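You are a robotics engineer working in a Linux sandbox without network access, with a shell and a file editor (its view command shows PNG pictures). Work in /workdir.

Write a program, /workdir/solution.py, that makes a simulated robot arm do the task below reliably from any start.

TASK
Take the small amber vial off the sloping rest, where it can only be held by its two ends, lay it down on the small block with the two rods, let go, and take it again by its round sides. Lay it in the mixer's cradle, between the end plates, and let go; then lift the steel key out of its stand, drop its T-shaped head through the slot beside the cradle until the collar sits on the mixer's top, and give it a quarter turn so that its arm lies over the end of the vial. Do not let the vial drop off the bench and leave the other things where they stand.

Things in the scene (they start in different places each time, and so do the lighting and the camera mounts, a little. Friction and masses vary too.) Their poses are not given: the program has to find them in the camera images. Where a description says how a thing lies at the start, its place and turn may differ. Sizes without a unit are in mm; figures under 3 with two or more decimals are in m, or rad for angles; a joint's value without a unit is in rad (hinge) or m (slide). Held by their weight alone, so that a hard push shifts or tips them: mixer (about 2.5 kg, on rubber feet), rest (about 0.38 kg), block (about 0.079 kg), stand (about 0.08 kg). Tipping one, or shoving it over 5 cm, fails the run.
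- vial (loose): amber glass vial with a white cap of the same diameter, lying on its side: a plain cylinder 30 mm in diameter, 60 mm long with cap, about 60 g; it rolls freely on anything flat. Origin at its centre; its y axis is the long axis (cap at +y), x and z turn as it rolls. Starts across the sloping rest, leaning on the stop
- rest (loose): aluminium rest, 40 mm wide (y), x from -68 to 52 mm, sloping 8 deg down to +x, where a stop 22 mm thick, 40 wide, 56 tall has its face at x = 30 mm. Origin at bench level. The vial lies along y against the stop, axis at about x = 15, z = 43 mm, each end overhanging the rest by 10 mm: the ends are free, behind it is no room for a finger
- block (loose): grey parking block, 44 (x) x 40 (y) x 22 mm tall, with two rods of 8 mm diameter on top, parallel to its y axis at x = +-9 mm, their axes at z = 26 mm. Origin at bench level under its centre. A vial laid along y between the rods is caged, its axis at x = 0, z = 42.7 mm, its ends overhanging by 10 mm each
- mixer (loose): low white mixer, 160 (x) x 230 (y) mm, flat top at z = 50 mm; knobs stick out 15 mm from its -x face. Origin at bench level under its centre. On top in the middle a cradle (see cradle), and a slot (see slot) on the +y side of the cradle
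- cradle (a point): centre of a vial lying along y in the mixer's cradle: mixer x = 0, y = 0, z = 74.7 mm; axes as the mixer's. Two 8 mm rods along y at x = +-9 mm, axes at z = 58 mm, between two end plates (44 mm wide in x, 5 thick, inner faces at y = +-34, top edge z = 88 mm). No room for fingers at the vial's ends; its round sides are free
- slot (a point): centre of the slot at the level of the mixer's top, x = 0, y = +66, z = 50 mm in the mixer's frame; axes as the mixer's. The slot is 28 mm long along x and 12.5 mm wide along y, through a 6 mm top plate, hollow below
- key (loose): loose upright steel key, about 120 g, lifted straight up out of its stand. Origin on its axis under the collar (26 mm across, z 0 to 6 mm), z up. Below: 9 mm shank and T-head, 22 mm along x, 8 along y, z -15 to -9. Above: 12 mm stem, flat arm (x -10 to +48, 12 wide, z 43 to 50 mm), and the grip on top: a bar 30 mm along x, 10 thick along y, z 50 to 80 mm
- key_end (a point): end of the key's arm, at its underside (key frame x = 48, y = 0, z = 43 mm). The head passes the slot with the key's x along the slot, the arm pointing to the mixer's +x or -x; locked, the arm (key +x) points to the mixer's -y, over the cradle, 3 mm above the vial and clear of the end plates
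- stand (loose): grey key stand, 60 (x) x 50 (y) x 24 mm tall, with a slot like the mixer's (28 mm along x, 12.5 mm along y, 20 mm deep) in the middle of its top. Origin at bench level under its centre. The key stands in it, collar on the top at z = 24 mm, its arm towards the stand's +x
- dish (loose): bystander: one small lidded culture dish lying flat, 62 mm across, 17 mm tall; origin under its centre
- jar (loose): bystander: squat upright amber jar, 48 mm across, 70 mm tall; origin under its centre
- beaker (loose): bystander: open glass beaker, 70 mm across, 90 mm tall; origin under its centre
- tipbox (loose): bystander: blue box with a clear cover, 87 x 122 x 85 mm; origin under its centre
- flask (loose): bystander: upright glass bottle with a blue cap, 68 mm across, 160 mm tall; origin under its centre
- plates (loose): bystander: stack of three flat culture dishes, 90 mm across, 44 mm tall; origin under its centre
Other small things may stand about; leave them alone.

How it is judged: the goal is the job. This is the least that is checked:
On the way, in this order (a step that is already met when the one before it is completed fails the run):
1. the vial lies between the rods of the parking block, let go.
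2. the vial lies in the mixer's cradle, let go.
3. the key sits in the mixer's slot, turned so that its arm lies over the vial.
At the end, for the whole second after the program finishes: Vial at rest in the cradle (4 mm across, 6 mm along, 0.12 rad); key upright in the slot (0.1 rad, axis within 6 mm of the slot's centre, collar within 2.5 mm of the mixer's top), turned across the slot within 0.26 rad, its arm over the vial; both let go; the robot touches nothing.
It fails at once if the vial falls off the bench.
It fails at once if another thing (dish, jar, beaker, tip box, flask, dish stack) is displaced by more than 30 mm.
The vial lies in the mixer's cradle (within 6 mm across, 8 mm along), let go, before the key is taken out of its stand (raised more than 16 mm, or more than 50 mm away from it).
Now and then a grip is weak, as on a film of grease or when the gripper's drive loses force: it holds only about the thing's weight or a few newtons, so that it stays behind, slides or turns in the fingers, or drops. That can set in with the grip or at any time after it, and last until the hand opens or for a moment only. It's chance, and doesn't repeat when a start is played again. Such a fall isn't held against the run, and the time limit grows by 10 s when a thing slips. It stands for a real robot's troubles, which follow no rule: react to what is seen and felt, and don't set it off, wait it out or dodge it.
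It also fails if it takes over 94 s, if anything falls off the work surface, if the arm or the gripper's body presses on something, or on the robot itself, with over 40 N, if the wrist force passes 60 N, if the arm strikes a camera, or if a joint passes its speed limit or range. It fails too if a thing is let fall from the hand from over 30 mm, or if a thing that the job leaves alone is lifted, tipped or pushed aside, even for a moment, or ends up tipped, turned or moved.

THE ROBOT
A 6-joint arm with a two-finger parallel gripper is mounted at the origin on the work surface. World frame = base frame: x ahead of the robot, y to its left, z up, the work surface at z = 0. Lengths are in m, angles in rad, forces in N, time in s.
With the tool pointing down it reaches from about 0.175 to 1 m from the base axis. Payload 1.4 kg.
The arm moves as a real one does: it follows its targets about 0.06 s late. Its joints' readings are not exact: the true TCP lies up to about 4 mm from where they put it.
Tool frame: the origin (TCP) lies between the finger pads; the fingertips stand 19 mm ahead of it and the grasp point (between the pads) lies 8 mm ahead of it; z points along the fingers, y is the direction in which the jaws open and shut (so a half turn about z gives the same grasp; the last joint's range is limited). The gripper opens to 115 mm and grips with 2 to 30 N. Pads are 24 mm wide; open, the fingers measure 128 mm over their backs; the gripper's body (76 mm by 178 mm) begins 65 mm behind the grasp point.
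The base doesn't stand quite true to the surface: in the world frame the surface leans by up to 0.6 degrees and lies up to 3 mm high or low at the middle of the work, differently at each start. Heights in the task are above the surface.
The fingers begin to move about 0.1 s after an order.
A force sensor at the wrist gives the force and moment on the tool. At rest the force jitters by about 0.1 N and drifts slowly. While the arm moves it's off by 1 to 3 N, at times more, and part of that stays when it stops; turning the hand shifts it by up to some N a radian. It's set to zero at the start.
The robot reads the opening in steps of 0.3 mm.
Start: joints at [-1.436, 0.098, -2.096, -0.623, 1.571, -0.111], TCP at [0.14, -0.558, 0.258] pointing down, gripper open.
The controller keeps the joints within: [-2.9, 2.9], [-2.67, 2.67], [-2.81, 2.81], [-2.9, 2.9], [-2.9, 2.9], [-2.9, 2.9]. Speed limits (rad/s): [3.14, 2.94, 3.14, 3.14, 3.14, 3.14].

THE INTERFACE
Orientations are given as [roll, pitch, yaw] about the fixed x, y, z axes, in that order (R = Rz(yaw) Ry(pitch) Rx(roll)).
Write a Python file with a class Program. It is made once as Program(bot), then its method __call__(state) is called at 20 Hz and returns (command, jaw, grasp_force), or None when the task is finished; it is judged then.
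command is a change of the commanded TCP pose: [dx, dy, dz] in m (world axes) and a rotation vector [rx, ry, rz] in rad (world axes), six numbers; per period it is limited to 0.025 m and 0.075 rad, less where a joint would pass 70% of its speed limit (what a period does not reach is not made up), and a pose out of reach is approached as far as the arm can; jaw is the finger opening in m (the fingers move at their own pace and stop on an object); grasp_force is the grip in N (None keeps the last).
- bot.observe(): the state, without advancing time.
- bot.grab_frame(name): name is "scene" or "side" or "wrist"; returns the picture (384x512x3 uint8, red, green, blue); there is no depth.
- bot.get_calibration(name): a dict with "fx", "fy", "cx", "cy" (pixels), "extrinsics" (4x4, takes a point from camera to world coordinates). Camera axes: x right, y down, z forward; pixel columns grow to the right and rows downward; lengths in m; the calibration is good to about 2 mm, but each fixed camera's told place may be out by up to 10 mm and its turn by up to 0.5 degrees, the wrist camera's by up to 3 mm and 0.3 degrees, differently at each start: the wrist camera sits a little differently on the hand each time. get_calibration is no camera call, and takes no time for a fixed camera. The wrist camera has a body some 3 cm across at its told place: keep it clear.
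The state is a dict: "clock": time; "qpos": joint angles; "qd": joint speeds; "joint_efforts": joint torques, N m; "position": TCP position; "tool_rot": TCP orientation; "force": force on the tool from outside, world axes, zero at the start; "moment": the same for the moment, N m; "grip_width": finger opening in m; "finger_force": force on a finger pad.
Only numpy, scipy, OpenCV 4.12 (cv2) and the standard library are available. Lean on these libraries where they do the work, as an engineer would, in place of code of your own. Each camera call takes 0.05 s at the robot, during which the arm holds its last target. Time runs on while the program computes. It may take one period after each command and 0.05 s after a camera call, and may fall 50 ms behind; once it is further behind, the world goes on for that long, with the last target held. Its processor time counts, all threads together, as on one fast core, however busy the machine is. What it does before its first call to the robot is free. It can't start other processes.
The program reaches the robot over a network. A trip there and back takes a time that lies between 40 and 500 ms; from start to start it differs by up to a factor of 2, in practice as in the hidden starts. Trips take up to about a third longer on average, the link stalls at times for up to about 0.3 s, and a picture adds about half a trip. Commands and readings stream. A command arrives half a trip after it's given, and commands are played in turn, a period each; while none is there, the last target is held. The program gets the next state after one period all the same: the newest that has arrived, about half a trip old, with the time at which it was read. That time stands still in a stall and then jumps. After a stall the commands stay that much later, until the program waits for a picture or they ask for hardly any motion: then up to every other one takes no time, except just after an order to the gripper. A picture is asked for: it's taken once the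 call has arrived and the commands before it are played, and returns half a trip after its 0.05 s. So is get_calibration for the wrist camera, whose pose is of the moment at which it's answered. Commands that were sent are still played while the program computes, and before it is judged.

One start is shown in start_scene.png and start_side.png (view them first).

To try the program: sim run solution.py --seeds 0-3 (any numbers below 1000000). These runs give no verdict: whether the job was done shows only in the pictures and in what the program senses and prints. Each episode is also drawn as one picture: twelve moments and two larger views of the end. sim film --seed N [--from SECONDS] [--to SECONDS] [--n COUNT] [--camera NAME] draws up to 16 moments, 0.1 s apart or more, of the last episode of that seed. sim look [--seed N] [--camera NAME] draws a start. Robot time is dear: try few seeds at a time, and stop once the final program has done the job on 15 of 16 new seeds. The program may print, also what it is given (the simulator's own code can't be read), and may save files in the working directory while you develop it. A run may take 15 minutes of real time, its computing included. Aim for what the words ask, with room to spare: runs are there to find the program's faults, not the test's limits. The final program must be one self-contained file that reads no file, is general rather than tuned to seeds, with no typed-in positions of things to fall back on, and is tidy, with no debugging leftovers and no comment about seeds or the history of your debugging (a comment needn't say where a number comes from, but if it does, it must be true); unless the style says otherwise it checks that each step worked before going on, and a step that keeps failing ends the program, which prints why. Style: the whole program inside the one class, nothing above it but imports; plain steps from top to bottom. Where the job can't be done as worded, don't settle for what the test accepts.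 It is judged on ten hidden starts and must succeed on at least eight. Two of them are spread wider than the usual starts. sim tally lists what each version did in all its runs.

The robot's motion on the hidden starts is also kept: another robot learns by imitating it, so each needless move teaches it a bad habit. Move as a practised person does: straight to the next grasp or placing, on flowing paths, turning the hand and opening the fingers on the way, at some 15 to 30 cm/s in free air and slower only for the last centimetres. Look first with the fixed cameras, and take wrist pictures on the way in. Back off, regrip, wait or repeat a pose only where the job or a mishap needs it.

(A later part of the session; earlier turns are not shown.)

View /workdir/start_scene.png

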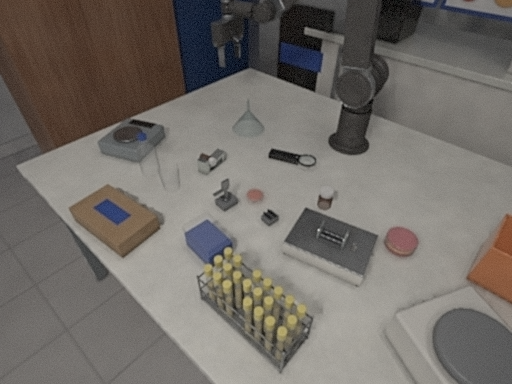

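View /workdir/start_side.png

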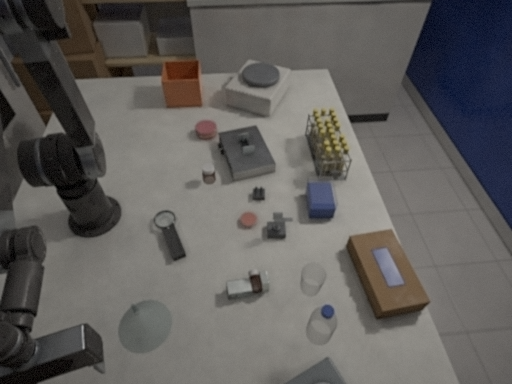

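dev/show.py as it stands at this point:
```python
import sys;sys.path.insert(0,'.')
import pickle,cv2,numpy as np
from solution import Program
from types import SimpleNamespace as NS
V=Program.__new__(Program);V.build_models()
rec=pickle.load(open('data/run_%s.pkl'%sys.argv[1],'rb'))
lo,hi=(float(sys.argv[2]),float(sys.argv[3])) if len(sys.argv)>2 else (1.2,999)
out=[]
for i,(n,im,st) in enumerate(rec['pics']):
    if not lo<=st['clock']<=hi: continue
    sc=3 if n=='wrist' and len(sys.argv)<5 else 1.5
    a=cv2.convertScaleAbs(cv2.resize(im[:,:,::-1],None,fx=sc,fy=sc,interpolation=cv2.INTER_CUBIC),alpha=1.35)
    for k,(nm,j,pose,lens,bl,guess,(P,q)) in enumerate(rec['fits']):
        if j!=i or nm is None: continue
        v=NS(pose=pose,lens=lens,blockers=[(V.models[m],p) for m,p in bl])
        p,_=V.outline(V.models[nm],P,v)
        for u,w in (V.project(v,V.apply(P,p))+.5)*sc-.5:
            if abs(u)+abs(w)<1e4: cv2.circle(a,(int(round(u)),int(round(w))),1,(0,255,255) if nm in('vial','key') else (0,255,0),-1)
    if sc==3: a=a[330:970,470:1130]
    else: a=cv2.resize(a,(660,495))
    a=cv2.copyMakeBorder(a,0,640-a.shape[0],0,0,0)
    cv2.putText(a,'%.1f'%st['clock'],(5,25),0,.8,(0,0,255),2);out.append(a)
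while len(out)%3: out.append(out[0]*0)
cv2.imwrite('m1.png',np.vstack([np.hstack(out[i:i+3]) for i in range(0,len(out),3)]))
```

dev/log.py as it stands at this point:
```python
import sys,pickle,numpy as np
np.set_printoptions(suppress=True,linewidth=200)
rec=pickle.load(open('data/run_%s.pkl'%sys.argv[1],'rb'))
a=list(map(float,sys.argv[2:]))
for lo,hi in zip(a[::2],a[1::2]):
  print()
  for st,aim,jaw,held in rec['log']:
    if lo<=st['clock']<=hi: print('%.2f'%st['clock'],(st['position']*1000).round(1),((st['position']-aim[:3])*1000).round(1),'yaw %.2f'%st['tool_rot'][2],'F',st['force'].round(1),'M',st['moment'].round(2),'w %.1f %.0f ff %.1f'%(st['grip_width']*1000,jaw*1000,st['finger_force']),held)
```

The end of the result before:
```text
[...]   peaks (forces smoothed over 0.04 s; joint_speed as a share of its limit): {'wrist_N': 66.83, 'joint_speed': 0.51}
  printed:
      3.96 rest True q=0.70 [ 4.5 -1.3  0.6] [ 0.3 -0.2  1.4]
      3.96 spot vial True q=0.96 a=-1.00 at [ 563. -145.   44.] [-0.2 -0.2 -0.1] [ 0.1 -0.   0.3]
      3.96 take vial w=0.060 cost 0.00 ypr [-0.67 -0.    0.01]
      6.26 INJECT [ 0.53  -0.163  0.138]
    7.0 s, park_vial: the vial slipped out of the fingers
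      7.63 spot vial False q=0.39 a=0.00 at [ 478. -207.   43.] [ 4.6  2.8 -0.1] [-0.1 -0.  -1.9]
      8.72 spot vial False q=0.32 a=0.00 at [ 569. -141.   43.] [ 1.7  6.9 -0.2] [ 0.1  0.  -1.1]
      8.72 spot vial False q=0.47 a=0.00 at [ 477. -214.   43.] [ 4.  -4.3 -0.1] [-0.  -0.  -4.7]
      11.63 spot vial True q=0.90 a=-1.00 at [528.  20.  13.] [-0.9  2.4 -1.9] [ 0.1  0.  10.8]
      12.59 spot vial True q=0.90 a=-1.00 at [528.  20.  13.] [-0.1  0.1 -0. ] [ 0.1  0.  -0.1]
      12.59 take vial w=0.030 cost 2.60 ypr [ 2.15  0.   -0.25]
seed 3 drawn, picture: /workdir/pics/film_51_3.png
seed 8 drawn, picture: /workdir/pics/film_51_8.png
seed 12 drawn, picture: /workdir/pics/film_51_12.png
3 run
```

```bash
cd /workdir; python3 dev/show.py 12 7 14 wide; cp m1.png m2.png; python3 dev/show.py 3 6 18 wide; python3 dev/log.py 12 13 14;  python3 dev/log.py 3 11.3 14.6 18.3 20.3
```

View /workdir/m1.png

View /workdir/pics/film_51_12.png

```text

11.30 [ 588.9 -394.7  114.9] [-0.8 -0.1 30.4] yaw 0.16 F [-0.6 -0.1 -0.4] M [ 0.03  0.01 -0.01] w 78.1 78 ff 0.0 None
11.34 [ 589.9 -395.4  111.1] [ 0.2 -0.8 34.6] yaw 0.16 F [-0.3 -0.2  0.7] M [-0.   -0.01  0.  ] w 78.1 78 ff 0.0 None
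11.39 [ 590.4 -395.9  104.6] [ 0.7 -1.2 36. ] yaw 0.16 F [-0.2 -0.2  0.2] M [ 0. -0. -0.] w 78.1 78 ff 0.0 None
11.45 [ 590.3 -395.7   94.8] [ 0.6 -1.1 34.2] yaw 0.16 F [-0.9 -0.   0.1] M [ 0.02 -0.01  0.  ] w 78.1 78 ff 0.0 None
11.50 [ 589.9 -395.5   85.9] [ 0.2 -0.9 32.8] yaw 0.16 F [-0.4  0.  -0.2] M [0.02 0.   0.  ] w 78.1 78 ff 0.0 None
11.55 [ 589.6 -395.2   77.1] [-0.1 -0.6 31.1] yaw 0.16 F [-0.5  0.1  0. ] M [ 0.02 -0.    0.  ] w 78.1 78 ff 0.0 None
11.61 [ 589.3 -394.9   67.1] [-0.4 -0.3 27.3] yaw 0.16 F [-0.1  0.1 -0.4] M [ 0.01 -0.    0.  ] w 78.1 78 ff 0.0 None
11.65 [ 589.  -394.7   60.1] [-0.7 -0.1 25.7] yaw 0.16 F [ 0.1 -0.5 -0.5] M [ 0.02 -0.01  0.01] w 78.1 78 ff 0.0 None
11.70 [ 588.7 -394.5   52. ] [-1.   0.2 21.9] yaw 0.16 F [-0.5  0.1 -0.2] M [0.01 0.   0.01] w 78.1 78 ff 0.0 None
11.75 [ 588.6 -394.4   44.7] [-1.1  0.2 17.7] yaw 0.16 F [-0.   0.  -0.8] M [ 0.02 -0.01 -0.01] w 78.1 78 ff 0.0 None
11.80 [ 588.6 -394.4   38.2] [-1.1  0.2 13.4] yaw 0.16 F [-0.7  0.1 -0.8] M [ 0.   -0.   -0.01] w 78.1 78 ff 0.0 None
11.86 [ 588.7 -394.5   31.9] [-1.   0.1  8.4] yaw 0.16 F [-0.2  0.1 -1. ] M [ 0.02 -0.01  0.  ] w 78.1 78 ff 0.0 None
11.90 [ 588.8 -394.6   28.4] [-0.9  0.   5.6] yaw 0.16 F [ 0.   0.  -0.3] M [ 0.01 -0.01  0.  ] w 78.1 78 ff 0.0 None
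11.95 [ 589.  -394.7   25.3] [-0.7 -0.1  2.8] yaw 0.16 F [ 0.1  0.3 -0.7] M [ 0.01 -0.    0.  ] w 78.1 78 ff 0.0 None
12.00 [ 589.  -394.7   23.3] [-0.7 -0.1  0.8] yaw 0.16 F [-0.2  0.1 -0.6] M [ 0.   -0.01 -0.  ] w 78.1 78 ff 0.0 None
12.05 [ 589.3 -394.8   22.4] [-0.4 -0.2 -0.1] yaw 0.16 F [-0.4 -0.1 -0.5] M [ 0.02 -0.   -0.  ] w 78.1 0 ff 0.0 None
12.11 [ 589.5 -394.9   22.3] [-0.2 -0.2 -0.2] yaw 0.16 F [-0.3 -0.  -0.2] M [0.02 0.   0.  ] w 78.1 0 ff 0.0 None
12.15 [ 589.7 -394.9   22.5] [ 0.  -0.3  0. ] yaw 0.16 F [-0.3 -0.1 -0.1] M [ 0.01 -0.01 -0.  ] w 78.1 0 ff 0.0 None
12.20 [ 589.8 -394.9   22.6] [ 0.1 -0.3  0.1] yaw 0.16 F [-0.4 -0.1 -0.2] M [ 0.01 -0.   -0.  ] w 78.1 0 ff 0.0 None
12.25 [ 589.8 -394.9   22.5] [ 0.1 -0.2  0. ] yaw 0.16 F [-0.3 -0.  -0.2] M [0.02 0.   0.  ] w 74.6 0 ff 0.0 None
12.30 [ 589.8 -394.9   22.6] [ 0.1 -0.3  0.1] yaw 0.16 F [-0.3 -0.1 -0.2] M [ 0.01 -0.01 -0.  ] w 68.0 0 ff 0.0 None
12.35 [ 589.8 -394.8   22.6] [ 0.1 -0.2  0.1] yaw 0.16 F [-0.4 -0.1  0. ] M [0.   0.01 0.  ] w 60.7 0 ff 0.0 None
12.41 [ 589.9 -394.8   22.5] [ 0.2 -0.2 -0.1] yaw 0.16 F [-0.3 -0.1 -0.3] M [ 0.02 -0.01 -0.  ] w 60.0 0 ff 14.0 vial
12.45 [ 589.8 -394.8   22.6] [ 0.1 -0.2 -0.8] yaw 0.16 F [-0.3 -0.1 -0.3] M [ 0.01 -0.    0.  ] w 60.0 0 ff 14.0 vial
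12.50 [ 589.8 -394.8   22.5] [ 0.1 -0.2 -2.7] yaw 0.16 F [-0.4 -0.  -0.3] M [ 0.   -0.01 -0.  ] w 60.0 0 ff 14.0 vial
12.55 [ 589.8 -394.8   22.5] [ 0.1 -0.2 -6.1] yaw 0.16 F [-0.3 -0.2 -0.6] M [ 0.   -0.01 -0.  ] w 60.0 0 ff 14.0 vial
12.60 [ 589.9 -394.8   22.8] [  0.2  -0.2 -11.6] yaw 0.16 F [-0.3 -0.1 -1.1] M [ 0.01 -0.   -0.01] w 60.0 0 ff 6.1 vial
12.65 [ 589.8 -394.8   23.7] [  0.1  -0.1 -10.6] yaw 0.16 F [-0.2 -0.3 -1.2] M [ 0.   -0.01 -0.  ] w 60.0 0 ff 5.2 None
12.71 [ 589.5 -394.5   26.4] [-0.2  0.1 -7.6] yaw 0.16 F [-0.1  0.4 -1.6] M [ 0.01 -0.01 -0.  ] w 60.0 0 ff 5.1 None
12.75 [ 589.3 -394.4   30.1] [-0.4  0.2 -3. ] yaw 0.16 F [-0.4 -0.1 -1.4] M [0.04 0.02 0.  ] w 60.0 0 ff 5.1 None
12.81 [ 590.2 -395.1   35.6] [ 0.5 -0.5  4. ] yaw 0.16 F [-0.4  0.  -0. ] M [ 0.02  0.02 -0.  ] w 60.0 0 ff 14.0 None
12.85 [ 590.7 -395.5   37.5] [ 1.  -0.9  7.9] yaw 0.16 F [-0.2 -0.3  0. ] M [ 0.   -0.02  0.  ] w 60.0 0 ff 14.0 None
12.89 [ 590.7 -395.5   37.3] [ 1.  -0.9 10. ] yaw 0.16 F [-0.2 -0.  -0.8] M [ 0.01 -0.    0.01] w 60.0 0 ff 14.0 None
12.96 [ 590.4 -395.2   34.9] [ 0.7 -0.6  9.6] yaw 0.16 F [ 0.1  0.  -0.6] M [ 0.02 -0.    0.  ] w 60.0 0 ff 14.0 None
12.99 [ 590.9 -395.5   33.9] [ 1.2 -0.9 10.1] yaw 0.16 F [-2.3  2.3 15.6] M [0.57 0.45 0.01] w 60.0 0 ff 14.0 None
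13.04 [ 592.8 -396.9   33.7] [ 3.1 -2.3 10.8] yaw 0.16 F [-3.   3.1 23.8] M [0.85 0.6  0.02] w 60.0 0 ff 14.0 None
13.10 [ 594.4 -398.    33.2] [ 4.7 -3.4 10.6] yaw 0.17 F [-3.1  3.8 27. ] M [0.86 0.53 0.01] w 60.0 0 ff 14.1 None
13.15 [ 595.2 -398.5   32.4] [ 5.5 -3.9  9.9] yaw 0.17 F [-2.4  3.6 27.8] M [0.89 0.44 0.02] w 60.0 0 ff 14.1 None
13.20 [ 595.6 -398.7   31.8] [ 5.9 -4.   9.3] yaw 0.17 F [-2.1  3.5 28.1] M [0.84 0.33 0.01] w 60.0 78 ff 14.1 None
13.25 [ 595.8 -398.7   31.3] [ 6.1 -4.1  8.8] yaw 0.17 F [-1.6  3.2 27.9] M [0.79 0.22 0.  ] w 60.0 78 ff 14.1 None
13.30 [ 595.8 -398.7   31.1] [ 6.1 -4.   8.6] yaw 0.17 F [-2.8  4.  29.6] M [0.95 0.48 0.01] w 60.0 78 ff 14.1 None
13.34 [ 595.8 -398.7   31.1] [ 6.1 -4.   8.6] yaw 0.17 F [-2.9  3.9 29.4] M [0.93 0.48 0.01] w 60.0 78 ff 14.1 None
13.40 [ 594.2 -397.7   29. ] [ 4.5 -3.1  6.4] yaw 0.17 F [-1.8 -0.1 -1.4] M [ 0.04  0.08 -0.  ] w 61.8 78 ff 0.0 None
13.45 [ 592.  -395.9   25.8] [ 2.3 -1.6  3.7] yaw 0.17 F [-0.5 -0.2 -0.5] M [ 0.01  0.03 -0.01] w 67.3 78 ff 0.0 None
13.64 [ 589.6 -394.    21.6] [-0.   0.3 -1.3] yaw 0.17 F [-0.   0.  -0.3] M [ 0.01 -0.01 -0.  ] w 77.7 78 ff 0.0 None
13.69 [ 589.6 -394.    21.6] [-0.   0.2 -3. ] yaw 0.17 F [-0.2 -0.1 -0.1] M [ 0.01 -0.01 -0.  ] w 78.1 78 ff 0.0 None
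13.74 [ 589.6 -394.    21.5] [-0.1  0.2 -6.3] yaw 0.17 F [-0.2 -0.1 -0.3] M [ 0.01 -0.    0.  ] w 78.1 78 ff 0.0 None
13.79 [ 589.6 -394.    21.6] [ -0.1   0.3 -10.9] yaw 0.17 F [-0.3 -0.1 -0.3] M [ 0.01 -0.01  0.  ] w 78.1 78 ff 0.0 None
13.83 [ 589.4 -393.9   22.2] [ -0.2   0.3 -16.6] yaw 0.17 F [-0.  -0.1 -0.4] M [ 0.01  0.   -0.01] w 78.1 78 ff 0.0 None
13.88 [ 589.4 -393.9   23.8] [ -0.3   0.4 -22.3] yaw 0.17 F [-0.3 -0.3 -0.7] M [ 0.01 -0.01  0.  ] w 78.1 78 ff 0.0 None
13.94 [ 589.1 -393.7   27.6] [ -0.5   0.6 -26.3] yaw 0.17 F [-0.6  0.  -1. ] M [ 0. -0. -0.] w 78.1 78 ff 0.0 None
13.99 [ 589.  -393.7   33.2] [ -0.7   0.6 -28.8] yaw 0.17 F [-0.8  0.  -0.8] M [ 0.01 -0.01  0.01] w 78.1 78 ff 0.0 None
14.04 [ 589.1 -393.8   40.7] [ -0.6   0.4 -29.3] yaw 0.17 F [-1.2  0.7 -0.5] M [0.01 0.   0.01] w 78.1 78 ff 0.0 None
14.10 [ 589.4 -394.2   51.2] [ -0.2   0.  -26.7] yaw 0.17 F [-1.   0.3 -0.5] M [ 0.02 -0.01  0.  ] w 78.1 78 ff 0.0 None
14.15 [ 589.9 -394.6   60.8] [  0.2  -0.4 -25.2] yaw 0.17 F [-1.1 -0.2  0.1] M [ 0.02 -0.01  0.  ] w 78.1 78 ff 0.0 None
14.19 [ 590.2 -394.9   68.6] [  0.5  -0.6 -25.4] yaw 0.17 F [-0.2 -0.3 -0.4] M [ 0.02 -0.01 -0.01] w 78.1 78 ff 0.0 None
14.25 [ 590.4 -395.1   78.9] [  0.7  -0.9 -23.1] yaw 0.16 F [-0.6 -0.  -0.4] M [ 0.01 -0.01  0.  ] w 78.1 78 ff 0.0 None
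14.29 [ 590.4 -395.1   85.7] [  0.8  -0.9 -24.3] yaw 0.16 F [ 0.   0.4 -0.2] M [ 0.01  0.   -0.  ] w 78.1 78 ff 0.0 None
14.34 [ 590.3 -395.    93.5] [  0.6  -0.8 -24.5] yaw 0.16 F [ 0.  -0.2 -0.6] M [ 0.01 -0.02 -0.  ] w 78.1 78 ff 0.0 None
14.40 [ 589.9 -394.7  102.2] [  0.2  -0.5 -23.8] yaw 0.16 F [-0.3 -0.1 -0.2] M [ 0.02 -0.01 -0.01] w 78.1 78 ff 0.0 None
14.44 [ 589.6 -394.5  108.3] [ -0.1  -0.2 -25.7] yaw 0.16 F [-0.4  0.2 -0.6] M [ 0.02 -0.    0.  ] w 78.1 78 ff 0.0 None
14.49 [ 589.3 -394.3  115.8] [ -0.4  -0.  -26.2] yaw 0.16 F [-0.1  0.3 -0.6] M [0.02 0.   0.  ] w 78.1 78 ff 0.0 None
14.54 [ 589.2 -394.2  123.6] [ -0.5   0.1 -26.3] yaw 0.16 F [-0.4 -0.  -0.4] M [ 0.01  0.   -0.  ] w 78.1 78 ff 0.0 None
14.60 [ 589.2 -394.2  133. ] [ -0.4   0.1 -25. ] yaw 0.16 F [-0.3 -0.4 -0.3] M [0.01 0.   0.  ] w 78.1 78 ff 0.0 None

18.32 [ 583.6 -400.1  191.9] [ 0.  -0.1  3.7] yaw -0.66 F [0.3 0.5 0.5] M [ 0.   -0.    0.01] w 78.1 78 ff 0.0 None
18.37 [ 583.7 -400.1  191.5] [-0.  -0.1  3.8] yaw -0.72 F [-0.4  0.3 -0. ] M [ 0.02 -0.01  0.01] w 78.1 78 ff 0.0 None
18.43 [ 583.8 -400.1  190.8] [ 0.  -0.1  3.6] yaw -0.81 F [-0.4  0.3  0.3] M [0.01 0.   0.  ] w 78.1 78 ff 0.0 None
18.48 [ 584.  -400.1  190.2] [ 0.  -0.1  3.6] yaw -0.88 F [-0.   0.4  0.3] M [ 0.01 -0.01 -0.  ] w 78.1 78 ff 0.0 None
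18.52 [ 584.1 -400.2  189.9] [-0.  -0.1  3.8] yaw -0.92 F [ 0.6 -0.2  0.5] M [0. 0. 0.] w 78.1 78 ff 0.0 None
18.57 [ 584.2 -400.2  189.3] [ 0.  -0.1  3.7] yaw -1.00 F [ 0.2  0.2 -0.2] M [0.01 0.   0.01] w 78.1 78 ff 0.0 None
18.62 [ 584.3 -400.2  188.8] [ 0.  -0.1  3.7] yaw -1.07 F [0.1 0.2 0.1] M [ 0.01 -0.01 -0.  ] w 78.1 78 ff 0.0 None
18.68 [ 584.4 -400.2  188.2] [ 0.  -0.1  3.7] yaw -1.14 F [-0.3  0.3 -0.3] M [ 0.   -0.01  0.  ] w 78.1 78 ff 0.0 None
18.73 [ 584.6 -400.2  187.7] [-0.  -0.1  3.7] yaw -1.20 F [ 0.2  0.3 -0.6] M [ 0. -0.  0.] w 78.1 78 ff 0.0 None
18.77 [ 584.7 -400.2  187.2] [ 0.  -0.1  3.7] yaw -1.27 F [-0.1 -0.1 -0.4] M [0.01 0.   0.  ] w 78.1 78 ff 0.0 None
18.82 [ 584.8 -400.3  186.6] [ 0.  -0.1  3.8] yaw -1.34 F [-0.2 -0.2  0. ] M [0.01 0.01 0.01] w 78.1 78 ff 0.0 None
18.87 [ 584.9 -400.3  186.2] [ 0.  -0.1  3.8] yaw -1.39 F [-0.4  0.1  0.1] M [ 0. -0. -0.] w 78.1 78 ff 0.0 None
18.93 [ 585.1 -400.3  185.5] [ 0.1 -0.1  3.6] yaw -1.48 F [ 0.1 -0.1  0.2] M [ 0.01 -0.    0.01] w 78.1 78 ff 0.0 None
18.98 [ 585.2 -400.3  185. ] [ 0.  -0.1  3.7] yaw -1.54 F [0.  0.1 0.3] M [0.01 0.   0.  ] w 78.1 78 ff 0.0 None
19.03 [ 585.4 -400.3  184.4] [ 0.  -0.1  3.6] yaw -1.62 F [-0.1  0.1  0.1] M [0. 0. 0.] w 78.1 78 ff 0.0 None
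19.07 [ 585.5 -400.3  184. ] [ 0.  -0.1  3.8] yaw -1.68 F [ 0.3 -0.1  0. ] M [0.   0.   0.01] w 78.1 78 ff 0.0 None
19.12 [ 585.6 -400.3  183.4] [-0.  -0.1  3.7] yaw -1.74 F [ 0.1 -0.3 -0.4] M [0.01 0.   0.  ] w 78.1 78 ff 0.0 None
19.18 [ 585.7 -400.3  182.9] [ 0.  -0.1  3.7] yaw -1.81 F [-0.1 -0.5 -0. ] M [0.   0.01 0.  ] w 78.1 78 ff 0.0 None
19.23 [ 585.9 -400.3  182.3] [ 0.1 -0.1  3.7] yaw -1.89 F [-0.1 -0.6 -0.1] M [0.01 0.   0.01] w 78.1 78 ff 0.0 None
19.27 [ 585.9 -400.4  181.9] [-0.  -0.1  3.8] yaw -1.93 F [-0.2 -0.2  0.4] M [0.   0.01 0.  ] w 78.1 78 ff 0.0 None
19.32 [ 586.1 -400.4  181.3] [ 0.  -0.1  3.7] yaw -2.01 F [ 0.1 -0.3 -0.1] M [0.   0.   0.01] w 78.1 78 ff 0.0 None
19.38 [ 586.2 -400.4  180.7] [-0.  -0.1  3.7] yaw -2.08 F [-0.1 -0.6  0. ] M [0.01 0.01 0.  ] w 78.1 78 ff 0.0 None
19.43 [ 586.3 -400.4  180.2] [ 0.  -0.1  3.7] yaw -2.15 F [-0.4 -0.5  0.1] M [0.   0.01 0.01] w 78.1 78 ff 0.0 None
19.48 [ 586.4 -400.4  179.7] [-0.  -0.2  3.7] yaw -2.22 F [ 0.3 -0.4 -0.3] M [0.   0.01 0.  ] w 78.1 78 ff 0.0 None
19.52 [ 586.6 -400.4  179.2] [ 0.  -0.1  3.7] yaw -2.28 F [ 0.9 -0.5 -0.2] M [-0.01  0.    0.  ] w 78.1 78 ff 0.0 None
19.57 [ 586.7 -400.4  178.6] [ 0.  -0.1  3.7] yaw -2.35 F [ 0.4 -0.   0.3] M [0.01 0.   0.01] w 78.1 78 ff 0.0 None
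19.62 [ 586.8 -400.5  178.2] [-0.  -0.1  3.8] yaw -2.41 F [ 0.2 -0.3  0. ] M [ 0.01 -0.    0.01] w 78.1 78 ff 0.0 None
19.67 [ 586.9 -400.5  177.6] [-0.  -0.2  3.8] yaw -2.47 F [0.1 0.1 0.2] M [0.   0.01 0.01] w 78.1 78 ff 0.0 None
19.73 [ 587.  -400.6  177. ] [-0.  -0.2  3.9] yaw -2.55 F [ 0.2 -0.3  0.3] M [-0.01  0.    0.02] w 78.1 78 ff 0.0 None
19.77 [ 587.2 -400.6  176.5] [-0.  -0.2  4.5] yaw -2.62 F [ 0.2 -1.1  0.4] M [0.01 0.01 0.01] w 78.1 78 ff 0.0 None
19.83 [ 587.3 -400.6  175.9] [ 0.  -0.2  6.1] yaw -2.70 F [ 0.7 -1.  -0. ] M [0.01 0.01 0.01] w 78.1 78 ff 0.0 None
19.88 [ 587.4 -400.7  175.3] [ 0.1 -0.3  9. ] yaw -2.77 F [-0.2  0.   0. ] M [ 0.01  0.01 -0.  ] w 78.1 78 ff 0.0 None
19.93 [ 587.7 -400.7  174.7] [ 0.2 -0.3 13.3] yaw -2.82 F [-0.6 -0.6  0.3] M [ 0.01  0.02 -0.  ] w 78.1 78 ff 0.0 None
19.98 [ 588.1 -401.   173.5] [ 0.6 -0.6 18.5] yaw -2.87 F [-0.7 -0.3  0.7] M [0.01 0.01 0.  ] w 78.1 78 ff 0.0 None
20.02 [ 588.6 -401.4  171.5] [ 1.2 -1.  23.8] yaw -2.91 F [-0.5 -0.2  0.7] M [0.01 0.02 0.  ] w 78.1 78 ff 0.0 None
20.07 [ 589.1 -401.7  168. ] [ 1.7 -1.3 28.1] yaw -2.94 F [ 0.  -0.1  0.2] M [ 0.01  0.01 -0.  ] w 78.1 78 ff 0.0 None
20.12 [ 589.3 -401.9  162.5] [ 1.9 -1.5 30.7] yaw -2.96 F [-0.  -0.5  0. ] M [0.01 0.01 0.  ] w 78.1 78 ff 0.0 None
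20.18 [ 589.3 -401.8  155.2] [ 1.8 -1.4 31.4] yaw -2.97 F [ 0.  -0.6 -0.4] M [0.01 0.01 0.01] w 78.1 78 ff 0.0 None
20.23 [ 588.9 -401.5  146.3] [ 1.5 -1.1 30.4] yaw -2.98 F [-0.1  0.2 -0. ] M [ 0.  0. -0.] w 78.1 78 ff 0.0 None
20.27 [ 588.4 -401.1  136.8] [ 0.9 -0.7 28.9] yaw -2.98 F [-0.  -0.2 -0.4] M [0.   0.01 0.01] w 78.1 78 ff 0.0 None
Traceback (most recent call last):
  File "/workdir/dev/show.py", line 6, in <module>
    rec=pickle.load(open('data/run_%s.pkl'%sys.argv[1],'rb'))
                    ~~~~^^^^^^^^^^^^^^^^^^^^^^^^^^^^^^^^^^^^
FileNotFoundError: [Errno 2] No such file or directory: 'data/run_12.pkl'
Traceback (most recent call last):
  File "/workdir/dev/log.py", line 3, in <module>
    rec=pickle.load(open('data/run_%s.pkl'%sys.argv[1],'rb'))
                    ~~~~^^^^^^^^^^^^^^^^^^^^^^^^^^^^^^^^^^^^
FileNotFoundError: [Errno 2] No such file or directory: 'data/run_12.pkl'
```

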